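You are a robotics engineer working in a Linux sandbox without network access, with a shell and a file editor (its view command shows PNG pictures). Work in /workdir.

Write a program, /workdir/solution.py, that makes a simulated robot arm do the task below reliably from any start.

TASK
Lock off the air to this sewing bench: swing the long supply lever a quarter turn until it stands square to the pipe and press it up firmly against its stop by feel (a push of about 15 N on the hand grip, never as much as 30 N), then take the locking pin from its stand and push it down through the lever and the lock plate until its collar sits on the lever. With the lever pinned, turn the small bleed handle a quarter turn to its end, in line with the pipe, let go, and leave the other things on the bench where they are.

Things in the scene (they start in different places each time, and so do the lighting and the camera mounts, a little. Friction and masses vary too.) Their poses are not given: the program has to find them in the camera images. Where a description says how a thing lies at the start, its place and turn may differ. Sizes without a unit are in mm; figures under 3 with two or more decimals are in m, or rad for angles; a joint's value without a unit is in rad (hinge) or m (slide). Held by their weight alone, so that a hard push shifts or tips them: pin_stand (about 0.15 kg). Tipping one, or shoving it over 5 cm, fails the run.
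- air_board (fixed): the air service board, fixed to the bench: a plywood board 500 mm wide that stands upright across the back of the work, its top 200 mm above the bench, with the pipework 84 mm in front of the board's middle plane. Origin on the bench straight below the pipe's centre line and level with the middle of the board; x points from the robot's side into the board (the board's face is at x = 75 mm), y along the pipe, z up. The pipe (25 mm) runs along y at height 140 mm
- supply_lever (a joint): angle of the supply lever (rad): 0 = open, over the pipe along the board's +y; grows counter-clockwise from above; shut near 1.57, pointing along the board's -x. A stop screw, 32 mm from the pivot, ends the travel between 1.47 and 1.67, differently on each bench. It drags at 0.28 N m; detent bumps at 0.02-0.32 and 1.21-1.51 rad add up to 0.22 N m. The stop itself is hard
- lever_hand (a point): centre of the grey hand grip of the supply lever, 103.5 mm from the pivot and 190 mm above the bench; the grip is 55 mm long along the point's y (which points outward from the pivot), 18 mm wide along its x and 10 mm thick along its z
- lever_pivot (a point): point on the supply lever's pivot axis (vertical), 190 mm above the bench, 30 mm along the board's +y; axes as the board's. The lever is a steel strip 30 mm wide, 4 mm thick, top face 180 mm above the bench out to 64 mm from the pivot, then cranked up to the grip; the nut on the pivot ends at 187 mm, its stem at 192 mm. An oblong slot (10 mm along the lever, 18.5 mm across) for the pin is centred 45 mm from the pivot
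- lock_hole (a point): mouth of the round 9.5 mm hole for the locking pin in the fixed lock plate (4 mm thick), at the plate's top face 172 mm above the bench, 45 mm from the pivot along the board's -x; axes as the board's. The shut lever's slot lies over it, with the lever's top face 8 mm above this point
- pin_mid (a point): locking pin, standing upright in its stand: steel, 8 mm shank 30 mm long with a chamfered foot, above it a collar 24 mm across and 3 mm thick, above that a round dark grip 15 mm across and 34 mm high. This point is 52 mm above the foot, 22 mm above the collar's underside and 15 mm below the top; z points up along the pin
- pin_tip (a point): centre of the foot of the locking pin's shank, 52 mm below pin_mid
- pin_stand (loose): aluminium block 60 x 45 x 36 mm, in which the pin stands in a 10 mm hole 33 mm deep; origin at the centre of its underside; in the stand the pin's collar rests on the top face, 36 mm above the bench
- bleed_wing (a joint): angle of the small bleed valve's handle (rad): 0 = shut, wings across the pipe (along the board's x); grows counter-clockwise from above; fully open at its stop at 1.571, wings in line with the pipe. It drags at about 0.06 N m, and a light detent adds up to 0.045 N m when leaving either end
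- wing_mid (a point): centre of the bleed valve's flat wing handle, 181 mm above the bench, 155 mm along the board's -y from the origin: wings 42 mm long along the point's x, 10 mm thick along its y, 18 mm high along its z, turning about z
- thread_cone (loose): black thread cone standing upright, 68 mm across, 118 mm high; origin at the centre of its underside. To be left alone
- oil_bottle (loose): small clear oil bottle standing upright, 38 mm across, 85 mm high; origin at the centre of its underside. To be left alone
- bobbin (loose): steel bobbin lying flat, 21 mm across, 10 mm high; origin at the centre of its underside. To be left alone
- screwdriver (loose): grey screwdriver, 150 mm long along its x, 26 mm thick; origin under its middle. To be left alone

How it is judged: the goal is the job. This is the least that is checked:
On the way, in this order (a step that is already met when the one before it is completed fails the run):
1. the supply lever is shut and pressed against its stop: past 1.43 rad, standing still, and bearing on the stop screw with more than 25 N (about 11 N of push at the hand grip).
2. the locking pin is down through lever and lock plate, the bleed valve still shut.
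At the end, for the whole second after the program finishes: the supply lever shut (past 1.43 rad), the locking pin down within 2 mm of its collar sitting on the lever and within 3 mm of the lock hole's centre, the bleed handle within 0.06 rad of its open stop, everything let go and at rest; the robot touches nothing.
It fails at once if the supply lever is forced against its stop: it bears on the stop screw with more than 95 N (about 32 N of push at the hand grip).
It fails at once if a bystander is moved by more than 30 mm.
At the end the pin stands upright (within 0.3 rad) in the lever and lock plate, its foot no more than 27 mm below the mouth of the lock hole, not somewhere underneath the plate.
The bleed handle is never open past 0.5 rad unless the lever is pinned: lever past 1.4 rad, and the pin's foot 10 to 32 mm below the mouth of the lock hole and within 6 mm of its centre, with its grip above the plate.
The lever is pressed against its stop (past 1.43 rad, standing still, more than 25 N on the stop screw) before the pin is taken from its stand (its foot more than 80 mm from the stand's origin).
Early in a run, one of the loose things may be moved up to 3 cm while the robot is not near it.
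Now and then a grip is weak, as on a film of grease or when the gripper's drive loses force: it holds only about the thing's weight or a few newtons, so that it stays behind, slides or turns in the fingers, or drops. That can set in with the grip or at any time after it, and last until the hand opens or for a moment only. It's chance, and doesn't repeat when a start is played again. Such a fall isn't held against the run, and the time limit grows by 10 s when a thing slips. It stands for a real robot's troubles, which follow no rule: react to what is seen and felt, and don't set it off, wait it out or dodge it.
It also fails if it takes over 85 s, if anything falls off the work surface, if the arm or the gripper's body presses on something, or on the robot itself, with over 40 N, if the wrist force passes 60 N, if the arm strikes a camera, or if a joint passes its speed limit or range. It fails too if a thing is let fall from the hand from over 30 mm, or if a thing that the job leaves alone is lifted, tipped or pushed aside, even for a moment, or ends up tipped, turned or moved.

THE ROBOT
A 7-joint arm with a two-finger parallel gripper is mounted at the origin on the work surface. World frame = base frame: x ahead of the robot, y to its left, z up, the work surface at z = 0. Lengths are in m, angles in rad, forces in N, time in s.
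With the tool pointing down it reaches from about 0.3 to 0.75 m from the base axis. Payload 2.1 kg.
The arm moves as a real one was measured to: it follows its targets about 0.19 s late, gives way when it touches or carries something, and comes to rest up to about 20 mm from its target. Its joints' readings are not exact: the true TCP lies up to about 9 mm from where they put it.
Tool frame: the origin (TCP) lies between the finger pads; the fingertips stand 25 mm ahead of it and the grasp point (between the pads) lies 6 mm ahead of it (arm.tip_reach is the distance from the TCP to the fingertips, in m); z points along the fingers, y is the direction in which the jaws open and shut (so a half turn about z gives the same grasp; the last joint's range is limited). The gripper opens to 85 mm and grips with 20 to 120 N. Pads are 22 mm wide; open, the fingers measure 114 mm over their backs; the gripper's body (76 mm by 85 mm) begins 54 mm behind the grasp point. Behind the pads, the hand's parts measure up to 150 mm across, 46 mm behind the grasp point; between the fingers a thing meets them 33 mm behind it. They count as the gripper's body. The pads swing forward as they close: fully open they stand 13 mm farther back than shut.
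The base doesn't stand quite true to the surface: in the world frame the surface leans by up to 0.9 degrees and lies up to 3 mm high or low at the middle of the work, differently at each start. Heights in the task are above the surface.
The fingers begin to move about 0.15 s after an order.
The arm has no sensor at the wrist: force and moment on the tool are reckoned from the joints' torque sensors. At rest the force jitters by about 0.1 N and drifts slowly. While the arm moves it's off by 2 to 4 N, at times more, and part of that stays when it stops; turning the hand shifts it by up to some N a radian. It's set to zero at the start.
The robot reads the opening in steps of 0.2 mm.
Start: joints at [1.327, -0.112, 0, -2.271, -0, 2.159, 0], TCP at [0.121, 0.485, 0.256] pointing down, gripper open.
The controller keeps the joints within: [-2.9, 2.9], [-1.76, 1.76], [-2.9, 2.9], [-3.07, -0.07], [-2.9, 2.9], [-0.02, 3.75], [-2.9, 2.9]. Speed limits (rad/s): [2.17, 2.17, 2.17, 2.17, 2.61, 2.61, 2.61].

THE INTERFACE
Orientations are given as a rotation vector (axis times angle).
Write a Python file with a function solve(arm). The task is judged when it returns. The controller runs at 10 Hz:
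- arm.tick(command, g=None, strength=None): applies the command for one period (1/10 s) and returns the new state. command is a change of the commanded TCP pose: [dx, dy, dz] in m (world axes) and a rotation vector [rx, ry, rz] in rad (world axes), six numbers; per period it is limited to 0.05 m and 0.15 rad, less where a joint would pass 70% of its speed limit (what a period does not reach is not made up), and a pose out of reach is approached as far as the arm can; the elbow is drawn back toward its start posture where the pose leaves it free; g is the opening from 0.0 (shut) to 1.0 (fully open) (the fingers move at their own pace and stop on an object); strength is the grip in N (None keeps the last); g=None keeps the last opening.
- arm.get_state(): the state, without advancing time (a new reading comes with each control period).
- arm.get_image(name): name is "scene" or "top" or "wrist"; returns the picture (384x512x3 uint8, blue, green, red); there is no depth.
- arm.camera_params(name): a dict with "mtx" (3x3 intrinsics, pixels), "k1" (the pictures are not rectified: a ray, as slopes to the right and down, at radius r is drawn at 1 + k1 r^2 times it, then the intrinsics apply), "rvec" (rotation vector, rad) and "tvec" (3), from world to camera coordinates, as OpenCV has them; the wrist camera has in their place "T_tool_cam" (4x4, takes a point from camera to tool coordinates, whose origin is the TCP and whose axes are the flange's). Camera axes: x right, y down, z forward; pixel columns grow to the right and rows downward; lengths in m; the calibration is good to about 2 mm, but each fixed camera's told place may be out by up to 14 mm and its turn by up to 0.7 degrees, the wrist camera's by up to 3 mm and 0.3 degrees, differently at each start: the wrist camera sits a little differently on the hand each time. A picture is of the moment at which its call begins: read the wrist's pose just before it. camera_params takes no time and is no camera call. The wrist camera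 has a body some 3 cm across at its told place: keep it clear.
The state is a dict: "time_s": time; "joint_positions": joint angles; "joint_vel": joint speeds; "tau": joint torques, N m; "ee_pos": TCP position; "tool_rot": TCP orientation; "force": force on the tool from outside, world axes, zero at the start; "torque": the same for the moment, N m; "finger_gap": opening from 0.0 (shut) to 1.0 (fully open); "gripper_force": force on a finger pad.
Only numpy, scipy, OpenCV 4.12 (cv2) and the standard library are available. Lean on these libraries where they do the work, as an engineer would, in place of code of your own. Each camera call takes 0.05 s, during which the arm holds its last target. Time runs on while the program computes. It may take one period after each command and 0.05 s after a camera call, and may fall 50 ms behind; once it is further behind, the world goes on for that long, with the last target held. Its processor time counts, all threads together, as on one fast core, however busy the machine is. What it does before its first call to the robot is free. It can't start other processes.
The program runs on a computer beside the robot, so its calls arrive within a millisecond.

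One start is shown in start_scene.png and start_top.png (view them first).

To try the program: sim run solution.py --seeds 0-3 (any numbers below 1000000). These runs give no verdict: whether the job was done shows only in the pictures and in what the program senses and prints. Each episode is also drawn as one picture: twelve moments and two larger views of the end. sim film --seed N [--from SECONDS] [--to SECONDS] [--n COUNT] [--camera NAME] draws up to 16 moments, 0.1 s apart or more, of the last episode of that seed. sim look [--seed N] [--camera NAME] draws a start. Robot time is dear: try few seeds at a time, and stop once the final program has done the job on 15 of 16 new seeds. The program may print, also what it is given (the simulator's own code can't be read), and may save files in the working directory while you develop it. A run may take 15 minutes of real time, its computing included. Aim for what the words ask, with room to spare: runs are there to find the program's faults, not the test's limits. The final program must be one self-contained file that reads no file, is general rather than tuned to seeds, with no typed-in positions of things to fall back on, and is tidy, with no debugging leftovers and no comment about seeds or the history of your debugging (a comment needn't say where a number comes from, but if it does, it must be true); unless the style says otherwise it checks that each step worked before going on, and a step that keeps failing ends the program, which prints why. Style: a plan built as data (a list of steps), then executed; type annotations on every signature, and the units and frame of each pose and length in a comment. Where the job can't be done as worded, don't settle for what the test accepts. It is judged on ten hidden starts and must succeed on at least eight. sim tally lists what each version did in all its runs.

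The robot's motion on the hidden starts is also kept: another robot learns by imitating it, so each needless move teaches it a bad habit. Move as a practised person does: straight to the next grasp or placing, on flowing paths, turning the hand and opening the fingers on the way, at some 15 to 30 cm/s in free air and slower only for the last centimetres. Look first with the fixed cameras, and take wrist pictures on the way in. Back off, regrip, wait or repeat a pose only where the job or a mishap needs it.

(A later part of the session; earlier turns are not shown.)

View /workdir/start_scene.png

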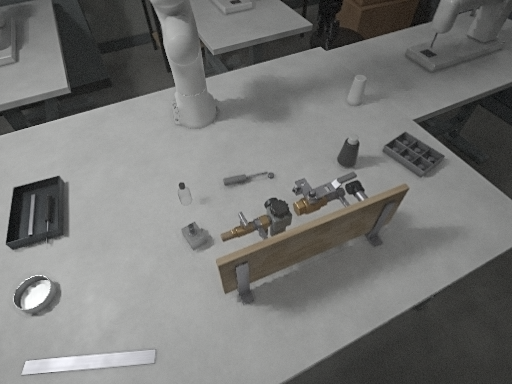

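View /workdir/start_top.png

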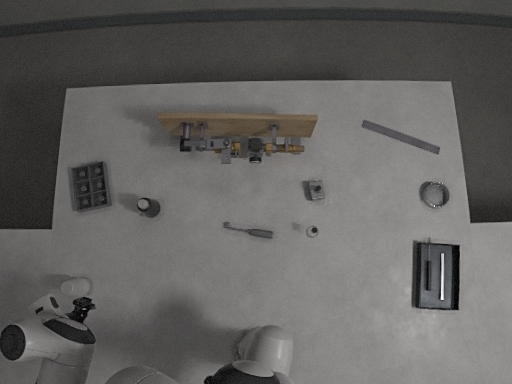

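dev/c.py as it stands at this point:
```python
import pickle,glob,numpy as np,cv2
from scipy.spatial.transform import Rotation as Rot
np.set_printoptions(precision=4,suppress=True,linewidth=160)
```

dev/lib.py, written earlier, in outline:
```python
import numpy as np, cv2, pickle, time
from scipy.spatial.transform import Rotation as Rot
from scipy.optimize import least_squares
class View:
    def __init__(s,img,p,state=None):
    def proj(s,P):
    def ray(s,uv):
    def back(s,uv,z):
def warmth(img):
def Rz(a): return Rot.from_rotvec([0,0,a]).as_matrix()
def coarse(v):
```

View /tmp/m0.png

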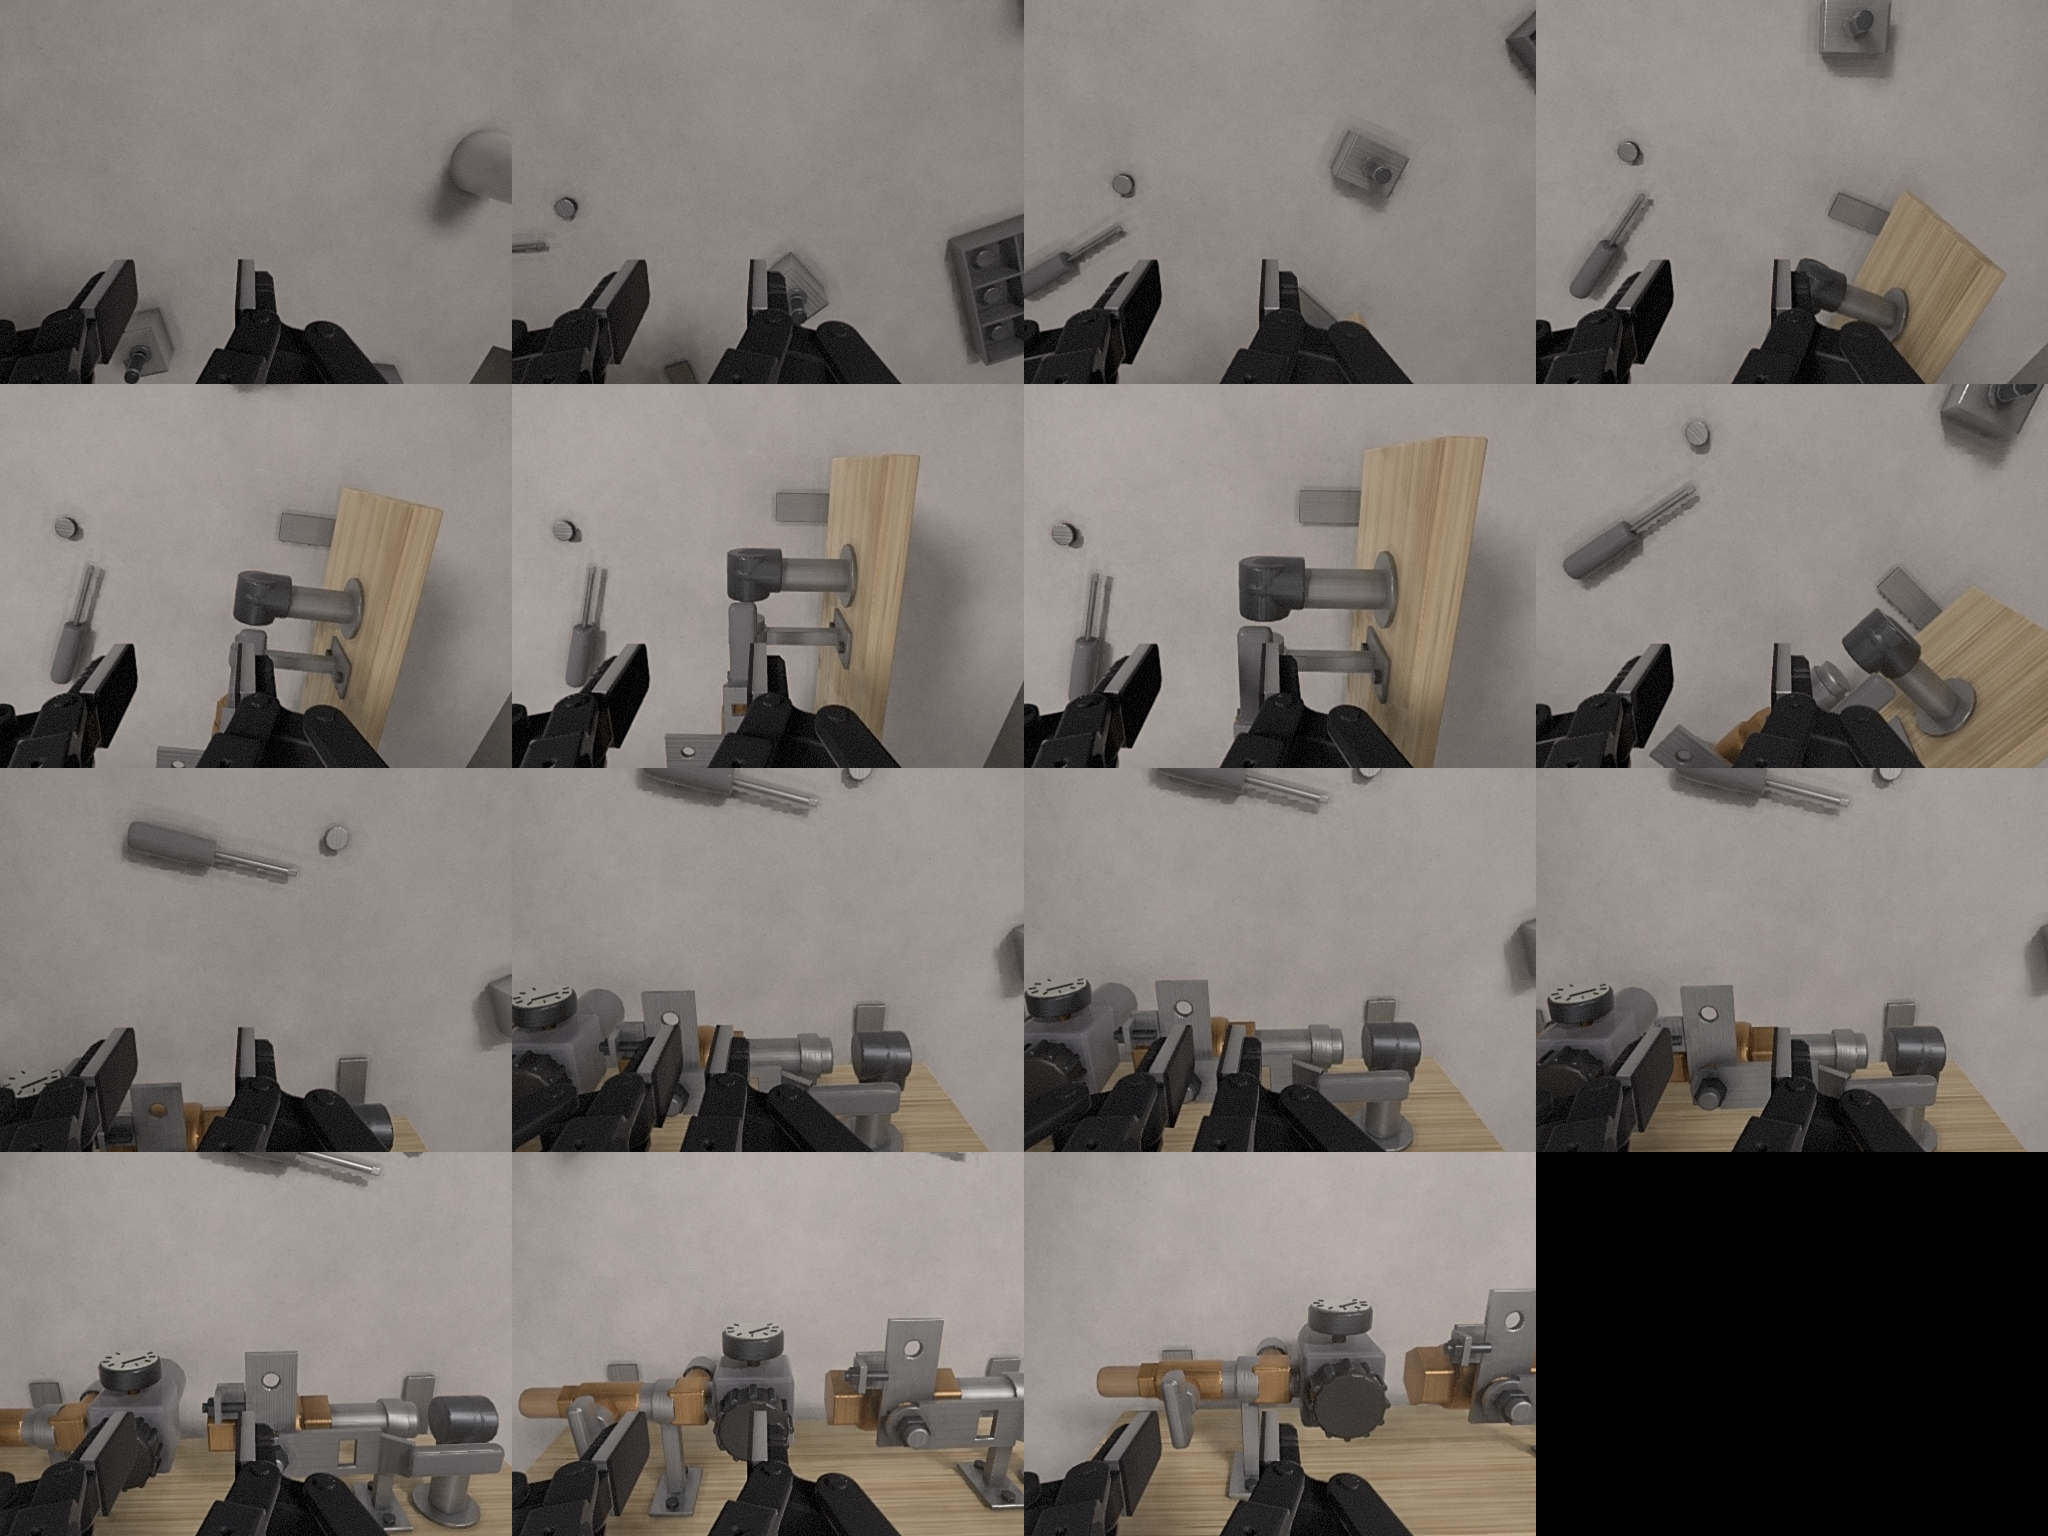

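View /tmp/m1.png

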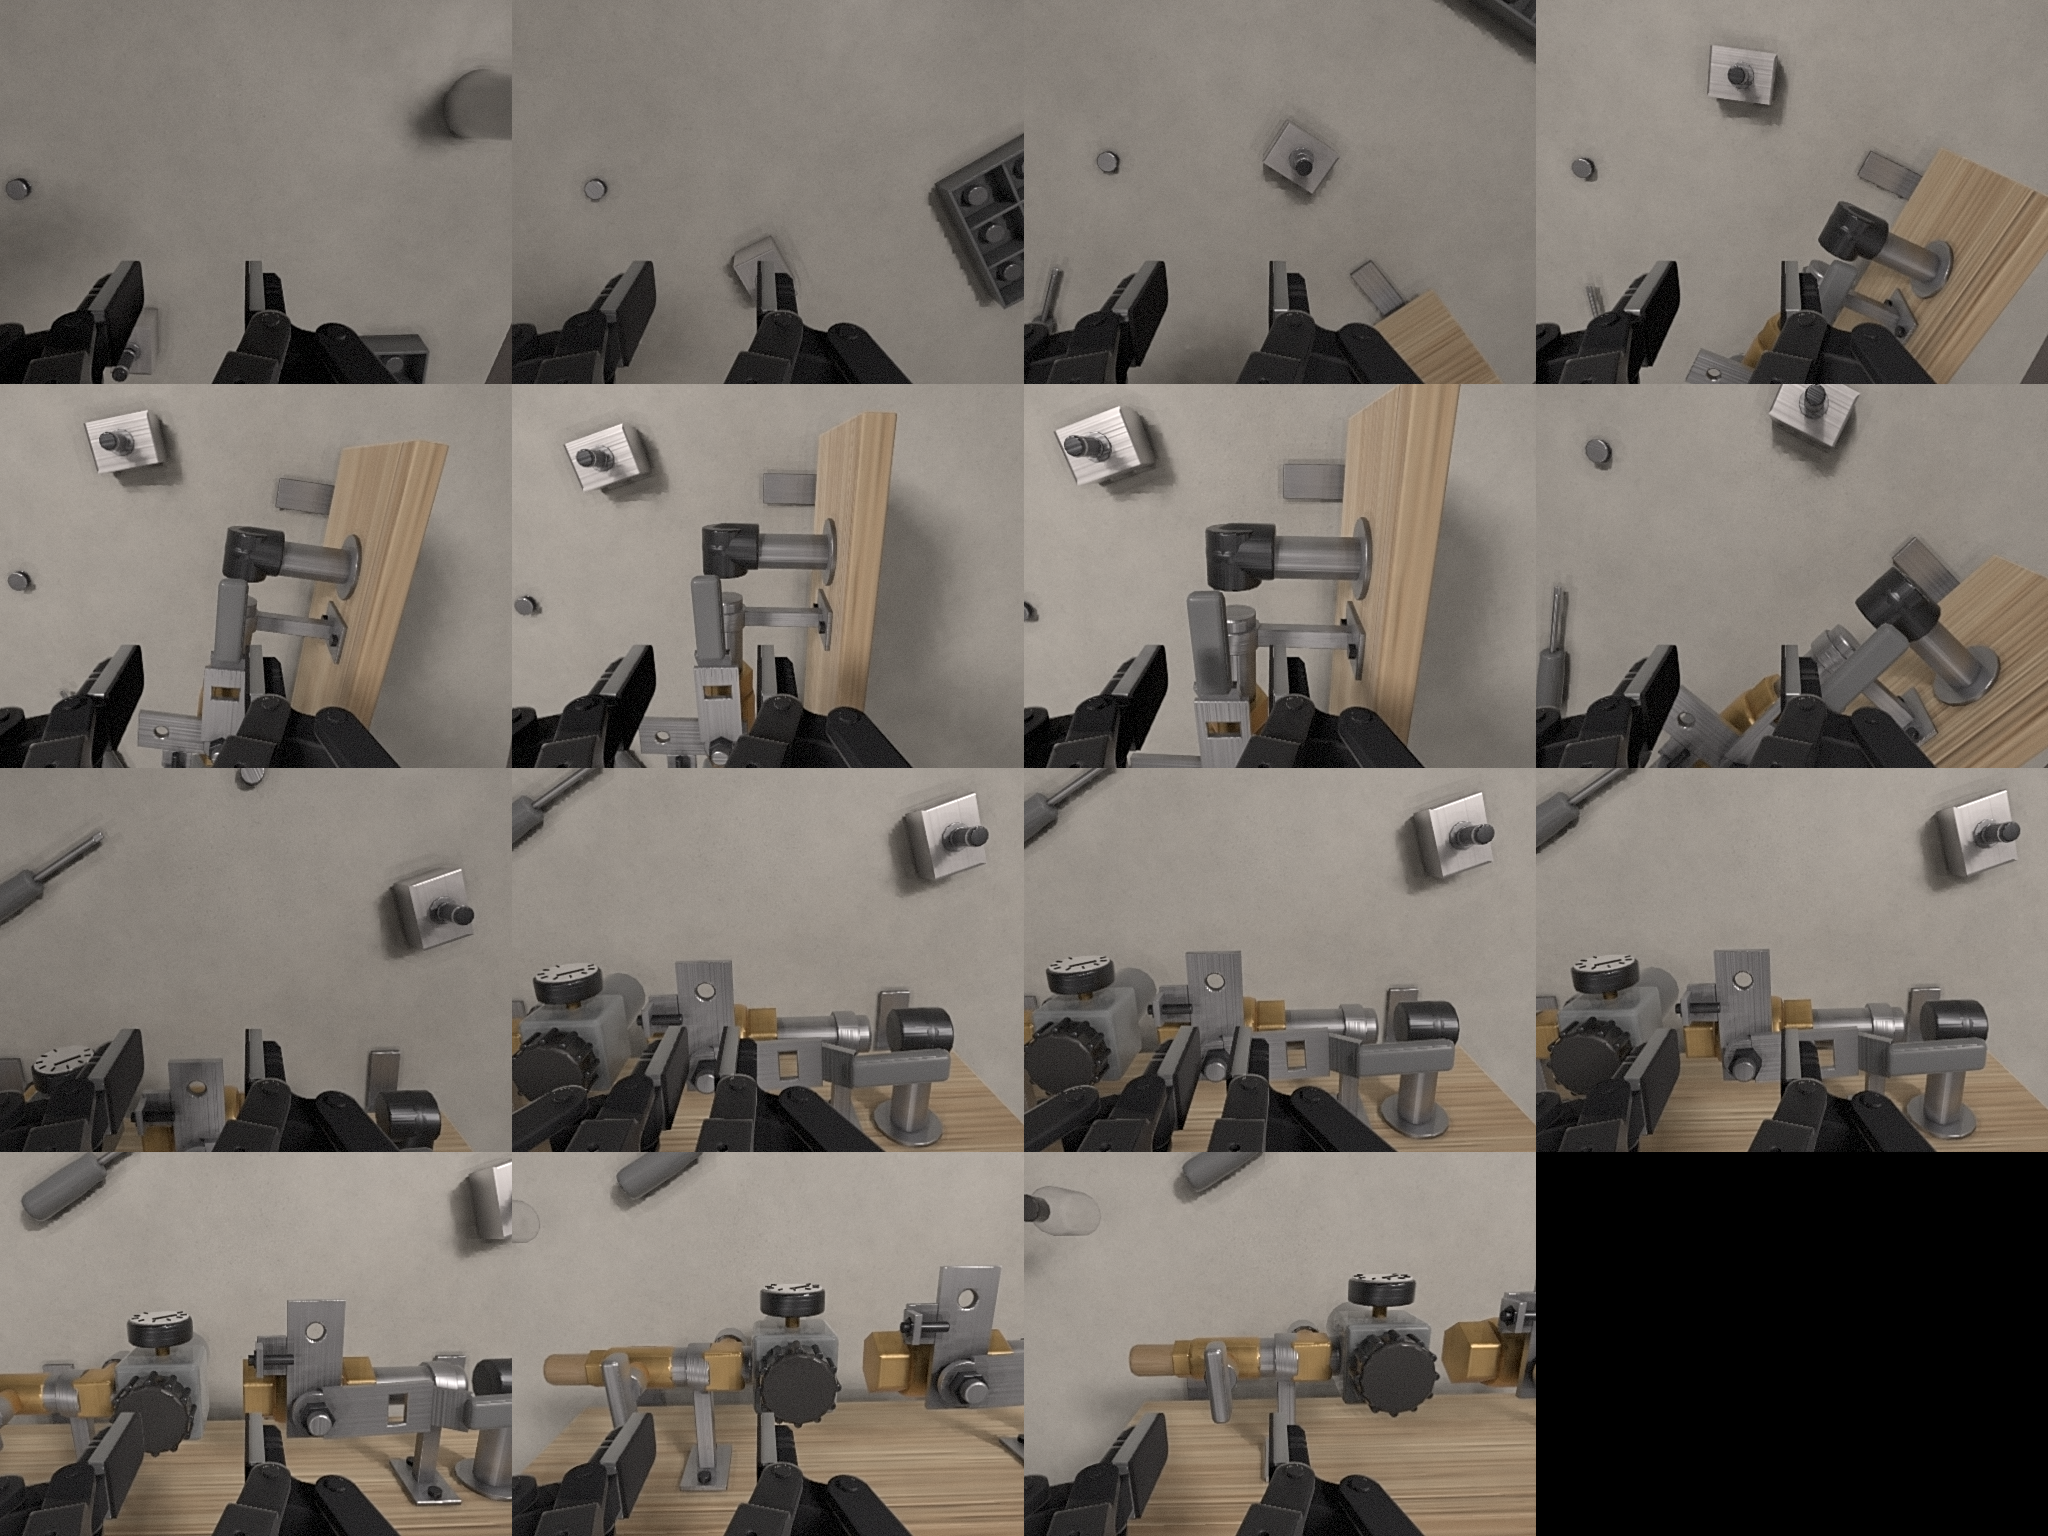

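```bash
cd /workdir/dev; cat >> lib.py <<'E'
DH=[(0,.333,0),(0,0,-np.pi/2),(0,.316,np.pi/2),(.0825,0,np.pi/2),(-.0825,.384,-np.pi/2),(0,0,np.pi/2),(.088,0,np.pi/2)]
def fk(q,L=0.107):
    T=np.eye(4);O=[];Z=[]
    for (a,d,al),t in zip(DH,q):
        ca,sa,ct,st=np.cos(al),np.sin(al),np.cos(t),np.sin(t)
        T=T@np.array([[ct,-st,0,a],[st*ca,ct*ca,-sa,-sa*d],[st*sa,ct*sa,ca,ca*d],[0,0,0,1]])
        O.append(T[:3,3]);Z.append(T[:3,2])
    p=T[:3,3]+T[:3,2]*L
    return p,T[:3,:3],np.vstack([np.cross(Z,p-np.array(O)).T,np.array(Z).T])
E
cat > t3.py <<'E'
from c import *
from lib import *
for k,f in enumerate(sorted(glob.glob('../data/p1_*'))):
    d=pickle.load(open(f,'rb'))
    for i in (0,40,100,200):
        s=d['t'][i][2];p,R,J=fk(s['joint_positions']);print(R.T@(s['ee_pos']-p),(Rot.from_matrix(R).inv()*Rot.from_rotvec(s['tool_rot'])).as_rotvec(),s['joint_positions'])
    L=0.107+(R.T@(s['ee_pos']-p))[2]
    if k==0:
      prev=None
      for p,y,s in d['t'][30:]:
        q=s['joint_positions'];pp,R,J=fk(q,L)
        e=np.r_[p-s['ee_pos'],(down(y)*Rot.from_rotvec(s['tool_rot']).inv()).as_rotvec()]
        print('%.2f'%s['time_s'],(np.linalg.pinv(J)@e*1e3).round(1),((q-prev)*1e3).round(1) if prev is not None else '',s['torque'].round(2));prev=q
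E
python3 t3.py
```

```text
[ 0.     -0.      0.1484] [ 0.  0. -0.] [ 1.327  -0.1057 -0.     -2.2702  0.      2.1593  0.    ]
[-0.      0.      0.1484] [-0. -0.  0.] [ 0.4604  0.1041 -0.2197 -1.9091  0.0134  2.0236  1.6072]
[ 0.     -0.      0.1484] [ 0.  0. -0.] [ 0.1509 -0.0987 -0.1078 -2.274  -0.0047  2.153  -0.1142]
[ 0.     -0.      0.1484] [0. 0. 0.] [-0.1274  0.2597 -0.0985 -1.7991  0.0143  2.0738 -0.3946]
3.60 [-15.2  55.5 -15.5  83.5  29.2 -47.4  76.7]  [ 0.29  0.31 -0.61]
3.70 [-12.7  49.1 -12.9  75.6  27.8 -45.2  64.7] [-15.7  19.3   0.   25.6   5.2  -7.6  33.2] [ 0.39  0.32 -0.68]
3.85 [ -6.1  32.8  -5.9  55.2  23.6 -39.5  44.5] [-19.9  24.5   0.   32.3   6.2  -9.6  34.1] [ 0.22  0.25 -0.67]
3.95 [ -3.3  24.3  -2.9  45.1  21.5 -36.6  35.2] [-7.9 11.2 -0.  14.1  2.7 -4.2 14. ] [ 0.27  0.3  -0.72]
4.05 [ -1.   16.5  -0.2  35.4  19.9 -33.6  25.2] [-5.9  7.8  1.1  9.9  1.2 -3.1 10.3] [ 0.32  0.29 -0.75]
4.15 [ -0.1  12.    0.8  29.7  18.9 -31.8  20.3] [-7.4  4.3  5.7  5.7  0.1 -1.9  5.6] [ 0.34  0.27 -0.7 ]
4.25 [ -0.2  10.1   0.8  27.2  17.8 -30.8  17.9] [-8.   1.6  8.4  2.5  0.  -0.9  3.1] [ 0.34  0.29 -0.73]
4.35 [ -0.5   9.7   0.4  26.4  16.7 -30.2  16.7] [-7.9  0.2  8.9  0.8 -0.  -0.5  1.9] [ 0.38  0.32 -0.82]
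4.45 [ -0.6   9.4   0.2  25.9  15.6 -29.9  16.4] [-7.8  0.   8.5  0.4  0.  -0.3  1.1] [ 0.38  0.3  -0.78]
4.55 [ -0.5   9.2   0.2  25.7  14.6 -29.8  16.6] [-7.8 -0.   8.   0.2 -0.  -0.1  0.5] [ 0.39  0.31 -0.75]
4.65 [ -0.3   9.    0.2  25.5  13.6 -29.8  17. ] [-7.6  0.   7.7  0.1  0.   0.   0.3] [ 0.33  0.31 -0.77]
4.75 [ -0.1   8.8   0.2  25.4  12.7 -29.8  17.4] [-7.3 -0.   7.4  0.1  0.  -0.   0.3] [ 0.34  0.31 -0.76]
4.90 [ -0.1  10.1   0.1  21.5  11.8 -24.6  17.3] [-9.8  0.   9.9  0.1 -0.   0.   0.4] [ 0.27  0.31 -0.74]
5.00 [ -0.6  13.6  -0.2  11.7  12.1 -10.9  16.1] [-5.   0.3  5.   0.  -0.  -0.   0.1] [ 0.27  0.3  -0.75]
5.10 [-1.3 16.9 -0.6 -2.1 12.7  8.4 14.4] [-6.   2.2  5.7  0.   0.  -0.  -0. ] [ 0.25  0.28 -0.66]
5.20 [ -1.7  17.5  -0.7 -17.5  13.5  30.4  12.4] [-6.8  6.   5.9 -0.  -0.   0.  -0. ] [ 0.26  0.26 -0.65]
5.30 [ -1.8  14.8  -0.5 -31.4  14.3  52.1  10.4] [-7.1  9.8  5.7 -0.7  0.   0.1  0. ] [ 0.22  0.3  -0.74]
5.40 [ -1.8  10.6  -0.2 -37.8  15.1  62.4   8.7] [-7.1 11.2  5.5 -5.4  0.   8.6  0. ] [ 0.14  0.25 -0.66]
5.50 [ -1.5   5.1   0.2 -35.6  15.4  58.    7.5] [-6.8 11.1  5.4 -9.6 -0.  17.6  0. ] [ 0.31  0.21 -0.7 ]
5.60 [ -1.   -2.2   0.7 -28.3  15.1  45.8   7.2] [-6.4  9.9  5.3 -9.6  0.  17.2  0. ] [ 0.32  0.27 -0.84]
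5.70 [ -0.4  -9.1   1.  -21.5  14.3  34.3   7.6] [-5.9  7.1  5.3 -6.5 -0.  11.5  0. ] [ 0.22  0.23 -0.72]
5.80 [ -0.1 -12.4   1.1 -19.   13.5  29.8   8.2] [-5.3  3.2  5.2 -2.5 -0.   4.5 -0. ] [ 0.24  0.21 -0.67]
5.90 [  0.1 -12.7   1.  -18.8  12.6  29.1   8.8] [-4.8  0.2  5.  -0.2  0.   0.7 -0. ] [ 0.28  0.21 -0.72]
6.00 [  0.2 -12.8   0.9 -18.8  11.8  28.8   9.3] [-4.6 -0.   4.7  0.  -0.   0.4  0. ] [ 0.26  0.26 -0.78]
6.10 [  0.3 -12.9   0.8 -18.8  11.   28.7   9.9] [-4.4  0.   4.6  0.   0.   0.1 -0. ] [ 0.27  0.24 -0.72]
6.20 [  0.5 -13.    0.7 -18.8  10.3  28.6  10.4] [-4.3  0.   4.5  0.  -0.   0.1  0. ] [ 0.28  0.26 -0.78]
6.30 [  0.6 -13.1   0.6 -18.8   9.5  28.5  10.9] [-4.2 -0.   4.3  0.   0.   0.1 -0. ] [ 0.28  0.26 -0.82]
6.40 [  0.7 -13.2   0.6 -18.8   8.8  28.5  11.4] [-4.   0.   4.1  0.   0.   0.1 -0. ] [ 0.28  0.27 -0.83]
6.55 [ -0.4 -17.7   1.  -24.3   7.   29.6  -3.8] [-5.4 -0.   5.5  0.  -0.   0.1  0. ] [ 0.29  0.25 -0.74]
6.65 [ -4.  -29.9   2.5 -39.2   3.9  32.7 -47.3] [-3.   0.   3.2 -0.   0.   0.   0. ] [ 0.28  0.22 -0.72]
6.75 [  -8.8  -48.2    4.   -61.2   -0.2   37.2 -102.7] [ -4.2  -0.    4.5  -0.5  -0.   -0.  -10.5] [ 0.3   0.22 -0.73]
6.85 [ -12.4  -69.1    4.7  -84.3   -4.6   41.8 -145.1] [ -6.1  -2.    4.7  -4.7   0.    0.7 -41. ] [ 0.37  0.2  -0.69]
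6.95 [ -14.   -86.3    5.1 -102.    -8.8   44.6 -174.4] [ -8.3  -8.3   4.2 -12.9   0.    2.5 -66. ] [ 0.23  0.19 -0.66]
7.05 [ -13.6  -96.9    4.9 -112.8  -12.4   46.1 -191.9] [ -9.8 -16.    3.6 -20.4  -0.    2.9 -84.3] [ 0.31  0.17 -0.53]
7.15 [ -11.9 -100.9    3.9 -116.7  -15.5   46.5 -198.5] [-10.1 -22.5   2.7 -25.9  -0.    2.8 -95.8] [ 0.31  0.2  -0.5 ]
7.25 [  -9.5  -99.2    2.3 -114.7  -17.8   45.8 -194.7] [  -9.4  -26.6    1.8  -29.1   -0.1    2.7 -101. ] [ 0.28  0.28 -0.59]
7.35 [  -6.8  -93.1    0.6 -107.6  -18.7   44.4 -180.8] [  -8.   -28.1    0.8  -30.2   -1.1    2.6 -100. ] [ 0.2   0.27 -0.48]
7.45 [  -4.2  -83.4   -0.7  -96.4  -18.4   42.1 -156.5] [ -6.6 -27.3   0.1 -29.2  -1.7   2.6 -93.2] [ 0.16  0.28 -0.44]
7.55 [  -2.   -70.6   -1.2  -81.6  -17.4   39.5 -121.6] [ -5.5 -24.6  -0.  -26.3  -1.7   2.5 -80.8] [ 0.15  0.28 -0.38]
7.65 [ -0.1 -54.7  -0.5 -63.6 -15.6  36.7 -76. ] [ -4.2 -20.3  -0.  -21.8  -1.5   2.3 -62.7] [ 0.1   0.29 -0.37]
7.75 [  1.  -40.1   0.7 -47.5 -13.9  34.2 -37.5] [ -3.  -14.7   0.5 -15.7  -1.    2.2 -39.2] [ 0.05  0.23 -0.29]
7.85 [  1.  -31.7   1.  -38.2 -12.8  32.2 -20.3] [ -2.5  -8.4   1.9  -9.1  -0.7   1.8 -17.5] [ 0.11  0.3  -0.31]
7.95 [  0.5 -28.5   0.7 -34.2 -12.1  30.7 -14.6] [-2.1 -3.2  2.9 -4.  -0.5  1.4 -5.9] [ 0.07  0.24 -0.33]
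8.05 [ -0.  -28.2   0.2 -32.9 -11.7  29.6 -13. ] [-2.  -0.3  3.  -1.3 -0.2  1.  -1.8] [ 0.07  0.24 -0.32]
8.15 [ -0.3 -28.2  -0.1 -32.3 -11.5  29.1 -12.5] [-2.2 -0.   2.7 -0.6 -0.   0.5 -0.6] [ 0.07  0.19 -0.29]
8.25 [ -0.4 -28.2  -0.2 -32.2 -11.3  29.  -12.2] [-2.3  0.   2.4 -0.2 -0.   0.1 -0.4] [ 0.08  0.21 -0.28]
8.35 [ -0.3 -28.1  -0.1 -32.2 -11.1  29.  -12. ] [-2.4  0.   2.2  0.  -0.   0.  -0.3] [ 0.05  0.2  -0.33]
8.45 [ -0.2 -28.1  -0.  -32.2 -11.   29.  -11.9] [-2.3 -0.   2.1 -0.   0.   0.  -0.2] [ 0.08  0.24 -0.31]
8.60 [ -1.1 -29.6  -1.5 -34.5 -11.2  29.7 -29.4] [-3.1 -0.   2.9 -0.   0.   0.  -0.4] [ 0.06  0.23 -0.33]
8.70 [ -3.7 -33.7  -5.3 -40.5 -12.3  31.6 -70.5] [-1.6 -0.   0.9 -0.3 -0.   0.2 -8. ] [ 0.1   0.24 -0.38]
8.80 [  -6.8  -39.6   -9.9  -48.4  -13.8   33.7 -117.2] [ -3.   -0.3   0.   -1.6  -0.1   1.  -27.7] [ 0.13  0.23 -0.34]
8.90 [  -9.5  -45.5  -14.2  -55.6  -15.1   35.5 -158.5] [ -6.6  -1.7   0.   -4.4  -0.4   2.2 -52.3] [ 0.13  0.25 -0.36]
9.00 [ -11.4  -49.8  -17.7  -60.8  -16.1   36.8 -190.2] [-10.4  -3.8  -0.1  -7.5  -0.6   3.1 -75. ] [ 0.13  0.27 -0.27]
9.10 [ -12.1  -52.1  -20.1  -63.6  -17.    37.6 -210.4] [-10.5  -5.9  -3.5 -10.   -0.9   3.8 -93. ] [ 0.09  0.29 -0.3 ]
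9.20 [ -11.5  -52.4  -21.   -63.9  -18.2   37.8 -218.1] [  -8.6   -7.3   -8.5  -11.6   -1.1    4.2 -105.5] [ 0.07  0.21 -0.15]
9.30 [ -10.1  -51.   -20.7  -62.1  -19.2   37.4 -213.8] [  -7.9   -8.1  -10.6  -12.3   -1.2    4.3 -111.4] [ 0.07  0.27 -0.11]
9.40 [  -8.3  -48.5  -19.2  -58.7  -19.8   36.5 -197.9] [  -7.6   -8.1  -10.7  -12.2   -1.4    4.3 -110.5] [ 0.04  0.29 -0.08]
9.50 [  -6.5  -45.1  -16.5  -54.   -19.9   35.2 -170.6] [  -7.3   -7.5   -9.6  -11.3   -1.4    4.  -103.1] [-0.05  0.15 -0.09]
9.60 [  -4.5  -41.2  -12.4  -48.3  -19.2   33.5 -131.9] [ -6.8  -6.5  -7.6  -9.9  -1.2   3.5 -89.3] [-0.03  0.22 -0.02]
9.70 [ -2.5 -36.9  -6.9 -41.9 -17.7  31.6 -81.6] [ -6.3  -5.2  -4.7  -7.8  -0.9   2.8 -69.3] [-0.03  0.18  0.05]
9.80 [ -1.1 -33.2  -2.2 -36.5 -16.3  29.9 -39.4] [ -5.5  -3.7  -1.1  -5.4  -0.3   1.8 -43.3] [-0.06  0.24 -0.06]
9.90 [ -0.7 -31.   -0.3 -33.6 -15.7  29.  -20.4] [ -2.5  -2.2  -0.   -2.9  -0.1   0.9 -19.5] [-0.03  0.3   0.02]
10.00 [ -0.8 -30.1   0.1 -32.6 -15.5  28.7 -13.7] [-0.3 -0.9 -0.  -1.1 -0.   0.4 -6.8] [-0.02  0.31 -0.07]
10.10 [ -0.9 -30.    0.3 -32.3 -15.5  28.5 -11.1] [-0.1 -0.2 -0.  -0.2  0.   0.2 -2.6] [-0.02  0.22 -0.06]
10.20 [ -0.8 -30.    0.5 -32.3 -15.3  28.5  -9.9] [-0.9 -0.   0.6 -0.1 -0.   0.1 -1.3] [-0.04  0.2  -0.05]
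10.30 [ -0.7 -29.9   0.6 -32.3 -14.9  28.5  -9.5] [-2.9  0.   2.6 -0.   0.   0.  -0.8] [-0.04  0.23 -0.05]
10.40 [ -0.6 -29.9   0.6 -32.2 -14.4  28.5  -9.5] [-3.8 -0.   3.6 -0.   0.  -0.  -0.4] [-0.06  0.2  -0.05]
10.50 [ -0.6 -29.8   0.5 -32.2 -13.8  28.5  -9.7] [-3.8 -0.   3.8 -0.  -0.   0.  -0.3] [-0.04  0.18 -0.01]
10.65 [ -0.2 -23.4   0.6 -23.8 -12.1  26.4 -10. ] [-5.2  0.   5.2 -0.  -0.   0.  -0.3] [-0.02  0.2  -0.02]
10.75 [  0.7  -6.7   1.   -1.8  -9.4  20.3 -10.3] [-2.5  0.   2.6  0.   0.   0.7 -0.1] [-0.05  0.18 -0.06]
10.85 [  1.7  17.    1.3  29.3  -5.9  10.3 -10.6] [-2.6 -0.   3.3  0.  -0.   2.3 -0. ] [-0.04  0.19  0.03]
10.95 [  2.4  43.9   1.3  62.   -2.1   0.5 -10.9] [-2.3  0.3  3.8  3.2  0.   1.1 -0. ] [-0.03  0.35 -0.02]
11.05 [  2.6  65.7   1.   84.5   1.5  -8.5 -11.1] [-1.8  5.5  4.  13.6 -0.   0.  -0. ] [-0.03  0.29 -0.03]
11.15 [  2.3  74.9   0.6  92.7   4.4 -17.3 -11.2] [-1.6 14.5  3.9 24.2 -0.  -0.   0. ] [-0.05  0.24 -0.1 ]
11.25 [  1.5  69.7   0.2  86.7   6.2 -24.4 -11.2] [-1.6 21.8  3.8 29.7  0.   0.  -0. ] [-0.02  0.33 -0.05]
11.35 [  0.5  51.5  -0.3  67.2   6.9 -28.  -11.1] [-1.8 24.4  3.5 29.3 -0.  -0.   0. ] [-0.01  0.29 -0.04]
11.45 [ -0.4  29.9  -0.6  44.5   6.8 -28.7 -11.1] [-2.  21.5  3.1 23.3  0.  -0.   0. ] [-0.02  0.16 -0.07]
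11.55 [ -0.7  15.3  -0.6  30.6   6.8 -29.  -11.1] [-2.3 14.5  2.7 14.1  0.   0.  -0. ] [0.01 0.22 0.01]
11.65 [ -0.7   8.3  -0.5  24.5   6.7 -29.1 -11.1] [-2.5  7.   2.3  6.2  0.  -0.  -0. ] [-0.01  0.26 -0.07]
11.75 [ -0.6   6.5  -0.4  22.7   6.6 -29.1 -11. ] [-2.4  1.8  2.2  1.8 -0.  -0.  -0. ] [-0.02  0.35 -0.04]
11.85 [ -0.5   6.5  -0.3  22.1   6.6 -29.1 -11. ] [-2.3  0.   2.1  0.6  0.   0.   0. ] [-0.04  0.32 -0.13]
11.95 [ -0.5   6.5  -0.3  21.7   6.6 -29.1 -10.9] [-2.1  0.   2.1  0.4 -0.  -0.   0. ] [-0.03  0.32 -0.13]
12.05 [ -0.5   6.5  -0.3  21.6   6.5 -29.1 -10.9] [-2.   0.   2.   0.1  0.   0.  -0. ] [-0.05  0.32 -0.12]
12.15 [ -0.5   6.5  -0.3  21.6   6.5 -29.1 -10.9] [-1.9 -0.   2.   0.   0.  -0.   0. ] [-0.02  0.32 -0.14]
12.30 [ -0.6   9.4  -0.4  25.2   6.6 -29.8 -11.1] [-2.6 -0.   2.6  0.  -0.   0.  -0. ] [-0.04  0.31 -0.12]
12.40 [ -0.7  12.2  -0.4  28.4   6.8 -30.4 -11.3] [-1.4  0.   1.3  0.3  0.  -0.   0. ] [-0.03  0.32 -0.12]
12.50 [ -0.7  15.   -0.4  31.    7.  -31.1 -11.6] [-1.6  0.1  1.5  1.  -0.   0.  -0. ] [-0.04  0.24 -0.05]
12.60 [ -0.7  16.9  -0.5  32.6   7.2 -31.8 -11.8] [-1.7  0.9  1.6  2.   0.   0.   0. ] [-0.01  0.23 -0.02]
12.70 [ -0.8  17.9  -0.5  33.5   7.4 -32.5 -12. ] [-1.7  1.9  1.6  2.7 -0.   0.   0. ] [0.01 0.25 0.02]
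12.80 [ -0.8  18.1  -0.4  34.    7.5 -33.3 -12.2] [-1.7  2.7  1.5  3.1 -0.  -0.   0. ] [-0.    0.32 -0.01]
12.90 [ -0.9  17.9  -0.4  34.2   7.7 -34.  -12.4] [-1.6  3.1  1.5  3.4  0.  -0.  -0. ] [-0.01  0.31 -0.  ]
13.00 [ -0.9  17.7  -0.4  34.3   7.8 -34.4 -12.6] [-1.5  3.2  1.4  3.5  0.  -0.3  0. ] [-0.04  0.26 -0.12]
13.10 [ -0.9  17.5  -0.3  34.3   7.9 -34.6 -12.8] [-1.5  3.1  1.4  3.7 -0.  -0.6 -0. ] [-0.02  0.28 -0.03]
13.20 [ -1.   17.4  -0.3  34.3   8.  -34.6 -13. ] [-1.4  3.   1.3  3.7 -0.  -0.7  0. ] [-0.01  0.28 -0.07]
13.30 [ -1.   17.4  -0.3  34.3   8.1 -34.6 -13.2] [-1.4  2.9  1.3  3.7  0.  -0.8 -0. ] [-0.    0.26 -0.02]
13.40 [ -1.1  17.4  -0.3  34.3   8.2 -34.6 -13.3] [-1.3  2.9  1.2  3.6  0.  -0.8 -0. ] [-0.02  0.22 -0.09]
13.50 [ -1.   11.7  -0.1  27.1   8.  -33.1 -13. ] [-1.3  2.8  1.2  3.6 -0.  -0.8  0. ] [-0.01  0.16  0.02]
13.60 [ -0.9   6.9  -0.   21.4   7.7 -32.  -12.7] [-1.2  2.   1.2  2.2  0.  -0.4  0. ] [-0.02  0.24 -0.03]
13.70 [ -0.8   3.7   0.   17.7   7.5 -30.8 -12.5] [-1.1  0.3  1.2  0.1 -0.  -0.4 -0. ] [-0.    0.28 -0.01]
13.80 [ -0.8   0.8   0.   14.    7.2 -29.6 -12.2] [-1.   0.   1.1 -0.   0.  -0.5 -0. ] [0.01 0.31 0.01]
13.90 [ -0.7  -2.1   0.   10.4   7.  -28.3 -11.9] [-1.   0.   1.1  0.  -0.  -0.5 -0. ] [0.03 0.35 0.03]
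14.00 [ -0.7  -5.    0.    6.8   6.8 -27.1 -11.7] [-1.  -0.   1.1  0.  -0.  -0.5  0. ] [0.03 0.33 0.02]
14.10 [ -0.7  -7.8   0.    3.2   6.6 -25.8 -11.5] [-0.9  0.   1.  -0.   0.  -0.5  0. ] [0.01 0.31 0.02]
14.20 [ -0.6 -10.7   0.1  -0.4   6.4 -24.6 -11.2] [-0.9 -0.   1.  -0.  -0.  -0.5 -0. ] [-0.    0.28  0.03]
14.30 [ -0.6 -13.6   0.1  -4.1   6.2 -23.3 -11. ] [-0.9 -0.   0.9  0.  -0.  -0.5 -0. ] [0.   0.31 0.  ]
14.40 [ -0.6 -16.5   0.1  -7.7   6.  -22.  -10.7] [-0.8  0.   0.9 -0.   0.  -0.5  0. ] [0.   0.31 0.  ]
14.50 [ -0.5 -19.3   0.1 -11.3   5.9 -20.8 -10.5] [-0.8  0.   0.9 -0.  -0.  -0.5 -0. ] [0.01 0.33 0.01]
14.60 [ -0.5 -22.2   0.1 -14.9   5.7 -19.5 -10.3] [-0.8  0.   0.8  0.   0.  -0.5 -0. ] [0.01 0.32 0.03]
14.70 [  0.4 -22.1   0.9 -14.7   5.6 -19.   -8.4] [-0.7  0.   0.8 -0.  -0.  -0.5  0. ] [0.01 0.29 0.02]
14.80 [  1.1 -21.9   1.6 -14.5   5.5 -18.8  -6.6] [-0.5  0.   1.  -0.   0.  -0.3 -0. ] [-0.02  0.29  0.  ]
14.90 [  1.4 -21.7   1.8 -14.3   5.5 -18.8  -4.7] [-0.1 -0.   1.4  0.  -0.  -0.1  0. ] [0.01 0.31 0.05]
15.00 [  1.5 -21.6   1.8 -14.1   5.4 -18.9  -2.9] [-0.  -0.   1.8 -0.  -0.   0.  -0. ] [-0.04  0.28 -0.11]
15.10 [  1.5 -21.4   1.8 -13.9   5.4 -18.9  -1. ] [-0.  -0.   1.8 -0.   0.   0.  -0. ] [-0.05  0.22 -0.17]
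15.20 [  1.7 -21.2   1.9 -13.6   5.3 -19.    0.9] [ 0.   0.   1.7  0.  -0.  -0.  -0. ] [-0.04  0.28 -0.09]
15.30 [  1.8 -21.    1.9 -13.4   5.3 -19.    2.7] [ 0.   0.   1.6  0.  -0.  -0.   0. ] [-0.    0.32 -0.05]
15.40 [  2.  -20.8   2.1 -13.2   5.3 -19.1   4.6] [-0.   0.   1.5 -0.  -0.  -0.  -0. ] [-0.03  0.3  -0.05]
15.50 [  2.2 -20.6   2.2 -12.9   5.2 -19.2   6.4] [ 0.  -0.   1.5  0.   0.   0.   0. ] [-0.03  0.27 -0.11]
15.60 [  2.4 -20.4   2.3 -12.6   5.1 -19.2   8.3] [-0.  -0.   1.5 -0.  -0.  -0.   0. ] [-0.05  0.33 -0.12]
15.70 [  2.6 -20.2   2.4 -12.4   5.1 -19.3  10.2] [ 0.   0.   1.5 -0.   0.   0.  -0. ] [-0.03  0.32 -0.08]
15.80 [  2.8 -20.    2.6 -12.1   5.  -19.3  12. ] [-0.   0.   1.5  0.  -0.  -0.   0. ] [-0.    0.33 -0.04]
15.90 [  1.1 -20.2   1.  -12.4   5.1 -19.3  10.2] [ 0.  -0.   1.5  0.   0.   0.  -0. ] [ 0.01  0.39 -0.04]
16.00 [ -0.2 -20.4  -0.2 -12.6   5.2 -19.2   8.4] [-0.   0.   0.7  0.  -0.   0.   0. ] [-0.    0.33 -0.06]
16.10 [ -1.  -20.6  -1.  -12.9   5.2 -19.1   6.5] [-0.1 -0.  -0.   0.   0.  -0.   0. ] [-0.02  0.3  -0.1 ]
16.20 [ -1.7 -20.8  -1.6 -13.1   5.3 -19.1   4.7] [-0.6  0.  -0.  -0.   0.   0.  -0. ] [-0.02  0.28 -0.09]
16.30 [ -2.  -21.   -1.8 -13.4   5.3 -19.    2.8] [-1.3  0.  -0.  -0.  -0.  -0.  -0. ] [ 0.01  0.3  -0.01]
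16.40 [ -2.1 -21.2  -1.8 -13.6   5.3 -19.    1. ] [-1.7 -0.   0.  -0.  -0.  -0.   0. ] [-0.04  0.3  -0.1 ]
16.50 [ -2.2 -21.4  -1.9 -13.9   5.3 -18.9  -0.8] [-1.7  0.  -0.   0.   0.   0.  -0. ] [-0.01  0.31 -0.02]
16.60 [ -2.3 -21.6  -1.9 -14.1   5.3 -18.9  -2.7] [-1.6 -0.  -0.   0.  -0.  -0.   0. ] [-0.01  0.24  0.  ]
16.70 [ -2.5 -21.7  -2.1 -14.3   5.3 -18.8  -4.5] [-1.5 -0.   0.  -0.   0.  -0.   0. ] [-0.02  0.22 -0.05]
16.80 [ -2.7 -21.9  -2.2 -14.5   5.4 -18.8  -6.3] [-1.5  0.  -0.  -0.   0.  -0.  -0. ] [-0.03  0.23 -0.06]
16.90 [ -2.9 -22.1  -2.3 -14.8   5.4 -18.7  -8.2] [-1.5 -0.   0.   0.  -0.   0.  -0. ] [-0.    0.28 -0.02]
17.00 [ -3.  -22.2  -2.4 -15.    5.4 -18.7 -10. ] [-1.5  0.   0.  -0.   0.   0.   0. ] [-0.01  0.3  -0.03]
17.10 [ -2.3 -23.3  -1.6 -13.6   5.3 -21.1 -10. ] [-1.5 -0.  -0.   0.   0.  -0.  -0. ] [ 0.    0.28 -0.01]
17.20 [ -1.7 -24.3  -1.  -12.2   5.3 -23.3 -10. ] [-1.2  0.  -0.   0.  -0.  -0.2 -0. ] [0.01 0.27 0.08]
17.30 [ -1.4 -25.4  -0.8 -10.8   5.2 -25.3  -9.9] [-0.5 -0.   0.  -0.   0.  -0.5  0. ] [-0.01  0.25  0.02]
17.40 [ -1.4 -26.4  -0.8  -9.4   5.2 -27.2  -9.9] [-0.  -0.  -0.   0.  -0.  -0.5 -0. ] [0.01 0.27 0.02]
17.50 [ -1.4 -26.9  -0.8  -8.    5.2 -28.7  -9.9] [-0.  -0.5  0.  -0.  -0.  -0.9  0. ] [-0.    0.28 -0.  ]
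17.60 [ -1.4 -26.7  -0.8  -6.5   5.2 -29.7  -9.9] [ 0.  -1.3 -0.  -0.   0.  -1.4  0. ] [0.01 0.24 0.05]
17.70 [ -1.4 -25.9  -0.8  -5.1   5.1 -30.4  -9.9] [ 0.  -1.8 -0.   0.   0.  -1.8 -0. ] [0.01 0.34 0.02]
17.80 [ -1.4 -24.7  -0.8  -3.6   5.1 -30.9  -9.9] [ 0.  -2.1  0.  -0.  -0.  -1.9 -0. ] [0.01 0.2  0.07]
17.90 [ -1.3 -23.6  -0.8  -2.1   5.1 -31.5  -9.9] [-0.  -2.1  0.   0.   0.  -1.9  0. ] [0.01 0.22 0.02]
18.00 [ -1.3 -22.6  -0.8  -0.6   5.1 -32.2  -9.9] [-0.  -2.   0.  -0.   0.  -1.8 -0. ] [-0.    0.29 -0.02]
18.10 [ -1.2 -21.8  -0.8   0.9   5.1 -32.9  -9.8] [-0.1 -1.8 -0.   0.  -0.  -1.7  0. ] [-0.02  0.3  -0.04]
18.20 [ -1.2 -21.   -0.8   2.5   5.  -33.7  -9.8] [-0.1 -1.8  0.  -0.  -0.  -1.7 -0. ] [-0.04  0.25 -0.11]
18.30 [ -1.2 -18.2  -0.8   1.1   5.  -29.6  -9.8] [-0.1 -1.7  0.   0.   0.  -1.7 -0. ] [-0.03  0.26 -0.11]
18.40 [ -1.1 -16.1  -0.8  -0.3   5.1 -26.5  -9.8] [-0.1 -1.1 -0.   0.   0.  -0.7  0. ] [-0.04  0.25 -0.08]
18.50 [ -1.1 -15.   -0.7  -1.8   5.1 -24.1  -9.8] [-0.1 -0.1  0.  -0.  -0.  -0.  -0. ] [-0.03  0.25 -0.09]
18.60 [ -1.1 -14.   -0.7  -3.2   5.1 -21.6  -9.8] [-0.1  0.  -0.   0.   0.  -0.   0. ] [-0.03  0.27 -0.08]
18.70 [ -1.  -13.   -0.7  -4.6   5.1 -19.2  -9.8] [-0.1 -0.   0.  -0.  -0.   0.  -0. ] [-0.03  0.26 -0.05]
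18.80 [ -1.  -12.   -0.7  -6.1   5.1 -16.7  -9.9] [-0.1  0.  -0.   0.  -0.   0.   0. ] [-0.02  0.27 -0.07]
18.90 [ -1.  -11.   -0.6  -7.5   5.1 -14.3  -9.9] [-0.1  0.  -0.  -0.   0.  -0.  -0. ] [-0.03  0.27 -0.11]
19.00 [ -1.  -10.   -0.6  -9.    5.2 -11.8  -9.9] [-0.1 -0.  -0.  -0.  -0.   0.   0. ] [-0.03  0.27 -0.11]
19.10 [ -0.9  -9.   -0.6 -10.4   5.2  -9.4  -9.9] [-0.1  0.   0.  -0.1 -0.  -0.   0. ] [-0.04  0.24 -0.14]
19.20 [ -0.9  -8.   -0.5 -11.2   5.2  -6.9  -9.9] [-0.1 -0.   0.  -0.7  0.   0.  -0. ] [-0.04  0.21 -0.11]
19.30 [ -0.9  -6.9  -0.5 -11.3   5.2  -4.4  -9.9] [-0.1  0.  -0.  -1.3 -0.  -0.  -0. ] [-0.02  0.27 -0.07]
19.40 [ -0.9  -5.9  -0.5 -11.2   5.2  -2.   -9.9] [-0.  -0.   0.  -1.6 -0.   0.   0. ] [-0.02  0.26 -0.09]
19.55 [ -3.   -3.4  -2.5  -5.8   5.3  -2.6 -14.1] [-0.1  0.  -0.  -2.2  0.  -0.   0. ] [-0.02  0.25 -0.1 ]
19.65 [ -8.5   3.3  -7.7   3.2   5.7  -4.2 -26. ] [-0.9  0.3  0.  -0.3  0.  -0.   0. ] [ 0.02  0.24 -0.04]
19.75 [-15.7  13.6 -14.5  16.9   6.2  -6.8 -42.9] [-4.1  0.6 -0.  -0.   0.   0.  -1.4] [ 0.05  0.32 -0.09]
19.85 [-22.5  27.1 -20.8  35.3   6.8 -10.4 -57. ] [-9.7  1.4 -0.2  0.  -0.  -0.  -9.3] [ 0.07  0.33 -0.08]
20.00 [-22.6  39.3 -20.3  53.1   8.1 -15.4 -57.9] [-19.2   7.1  -7.6   6.5   0.    0.  -26.2] [0.   0.3  0.02]
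20.10 [-27.7  52.2 -24.2  70.1  10.2 -21.2 -68.3] [-11.9   9.1  -8.   10.8   0.   -0.  -19.5] [0.07 0.32 0.07]
20.20 [-31.8  62.9 -26.5  84.2  13.6 -28.4 -75.7] [-13.4  14.1 -10.   17.9  -0.    0.  -24. ] [0.09 0.3  0.01]
20.30 [-33.9  70.7 -26.2  95.5  18.  -36.8 -79.1] [-16.4  19.4 -11.3  24.2   0.   -0.  -28.1] [ 0.07  0.37 -0.02]
20.45 [-27.1  64.6 -16.7  92.5  22.4 -46.4 -65.7] [-27.9  35.7 -15.7  43.3   0.8  -1.3 -42.8] [-0.08  0.25 -0.07]
20.55 [-30.3  69.5 -16.7 102.5  24.8 -51.7 -70.1] [-15.9  23.   -6.9  27.8   2.   -4.9 -23.3] [ 0.01  0.31 -0.04]
20.65 [-32.1  72.  -15.8 107.5  26.1 -53.9 -70.4] [-15.9  24.1  -6.2  31.7   2.9  -8.1 -23.9] [ 0.01  0.21 -0.05]
20.75 [-30.8  70.6 -12.8 106.2  25.8 -54.1 -65.3] [-17.5  25.5  -5.8  35.2   3.7  -9.9 -24.8] [-0.01  0.27 -0.06]
20.90 [-20.7  53.6  -4.7  84.7  21.6 -49.3 -45.9] [-26.2  37.4  -5.9  51.3   5.8 -14.6 -32.7] [-0.07  0.26 -0.02]
21.00 [-18.1  46.5  -2.4  77.2  20.1 -47.8 -40.7] [-12.8  19.9  -1.   26.3   2.4  -7.5 -14.1] [-0.02  0.3   0.01]
21.10 [-13.6  34.6   0.2  61.7  18.2 -43.5 -32.6] [-10.   16.9  -0.   23.    1.4  -6.9 -10.4] [-0.05  0.31 -0.06]
21.20 [ -8.8  21.9   2.8  44.5  16.4 -38.6 -24.9] [-7.1 13.  -0.  17.9  0.8 -5.4 -6.9] [-0.02  0.31  0.  ]
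21.30 [ -6.4  14.    4.1  34.1  15.8 -35.6 -21.5] [-3.6  8.   0.  10.7  0.1 -3.2 -3. ] [0.   0.23 0.09]
21.40 [ -5.9  10.4   4.4  29.3  15.7 -34.  -21. ] [-0.7  3.6  0.   4.8 -0.  -1.6 -0.4] [-0.01  0.23 -0.03]
21.50 [ -6.    9.6   4.4  27.7  15.6 -33.  -21. ] [-0.   0.9  0.1  1.7 -0.  -0.9  0. ] [-0.    0.23  0.01]
21.60 [ -6.1   9.6   4.2  27.   15.5 -32.5 -20.9] [-0.2  0.   0.5  0.6  0.  -0.6  0. ] [ 0.    0.21 -0.01]
21.70 [ -6.1   9.5   3.9  26.7  15.  -32.2 -20.5] [-1.5 -0.   2.   0.3 -0.  -0.2  0. ] [ 0.02  0.27 -0.05]
21.80 [ -6.    9.5   3.6  26.6  14.1 -32.2 -20. ] [-2.4  0.   2.9  0.1 -0.  -0.  -0. ] [ 0.01  0.24 -0.01]
21.90 [ -5.7   9.4   3.4  26.6  13.2 -32.2 -19.4] [-2.8  0.   3.   0.  -0.   0.   0. ] [ 0.    0.23 -0.02]
[ 0.     -0.      0.1484] [ 0. -0. -0.] [ 1.327  -0.1058 -0.     -2.2702 -0.      2.1593 -0.    ]
[-0.      0.      0.1484] [-0. -0.  0.] [ 0.5189  0.3436 -0.2272 -1.5845  0.0801  1.9283  2.0259]
[-0.     -0.      0.1484] [ 0. -0. -0.] [ 0.2647 -0.0095 -0.0234 -2.1704  0.0084  2.1389  0.4494]
[ 0.     -0.      0.1484] [ 0. -0.  0.] [ 0.002   0.1024 -0.125  -2.0086  0.0084  2.1071  0.0843]
```

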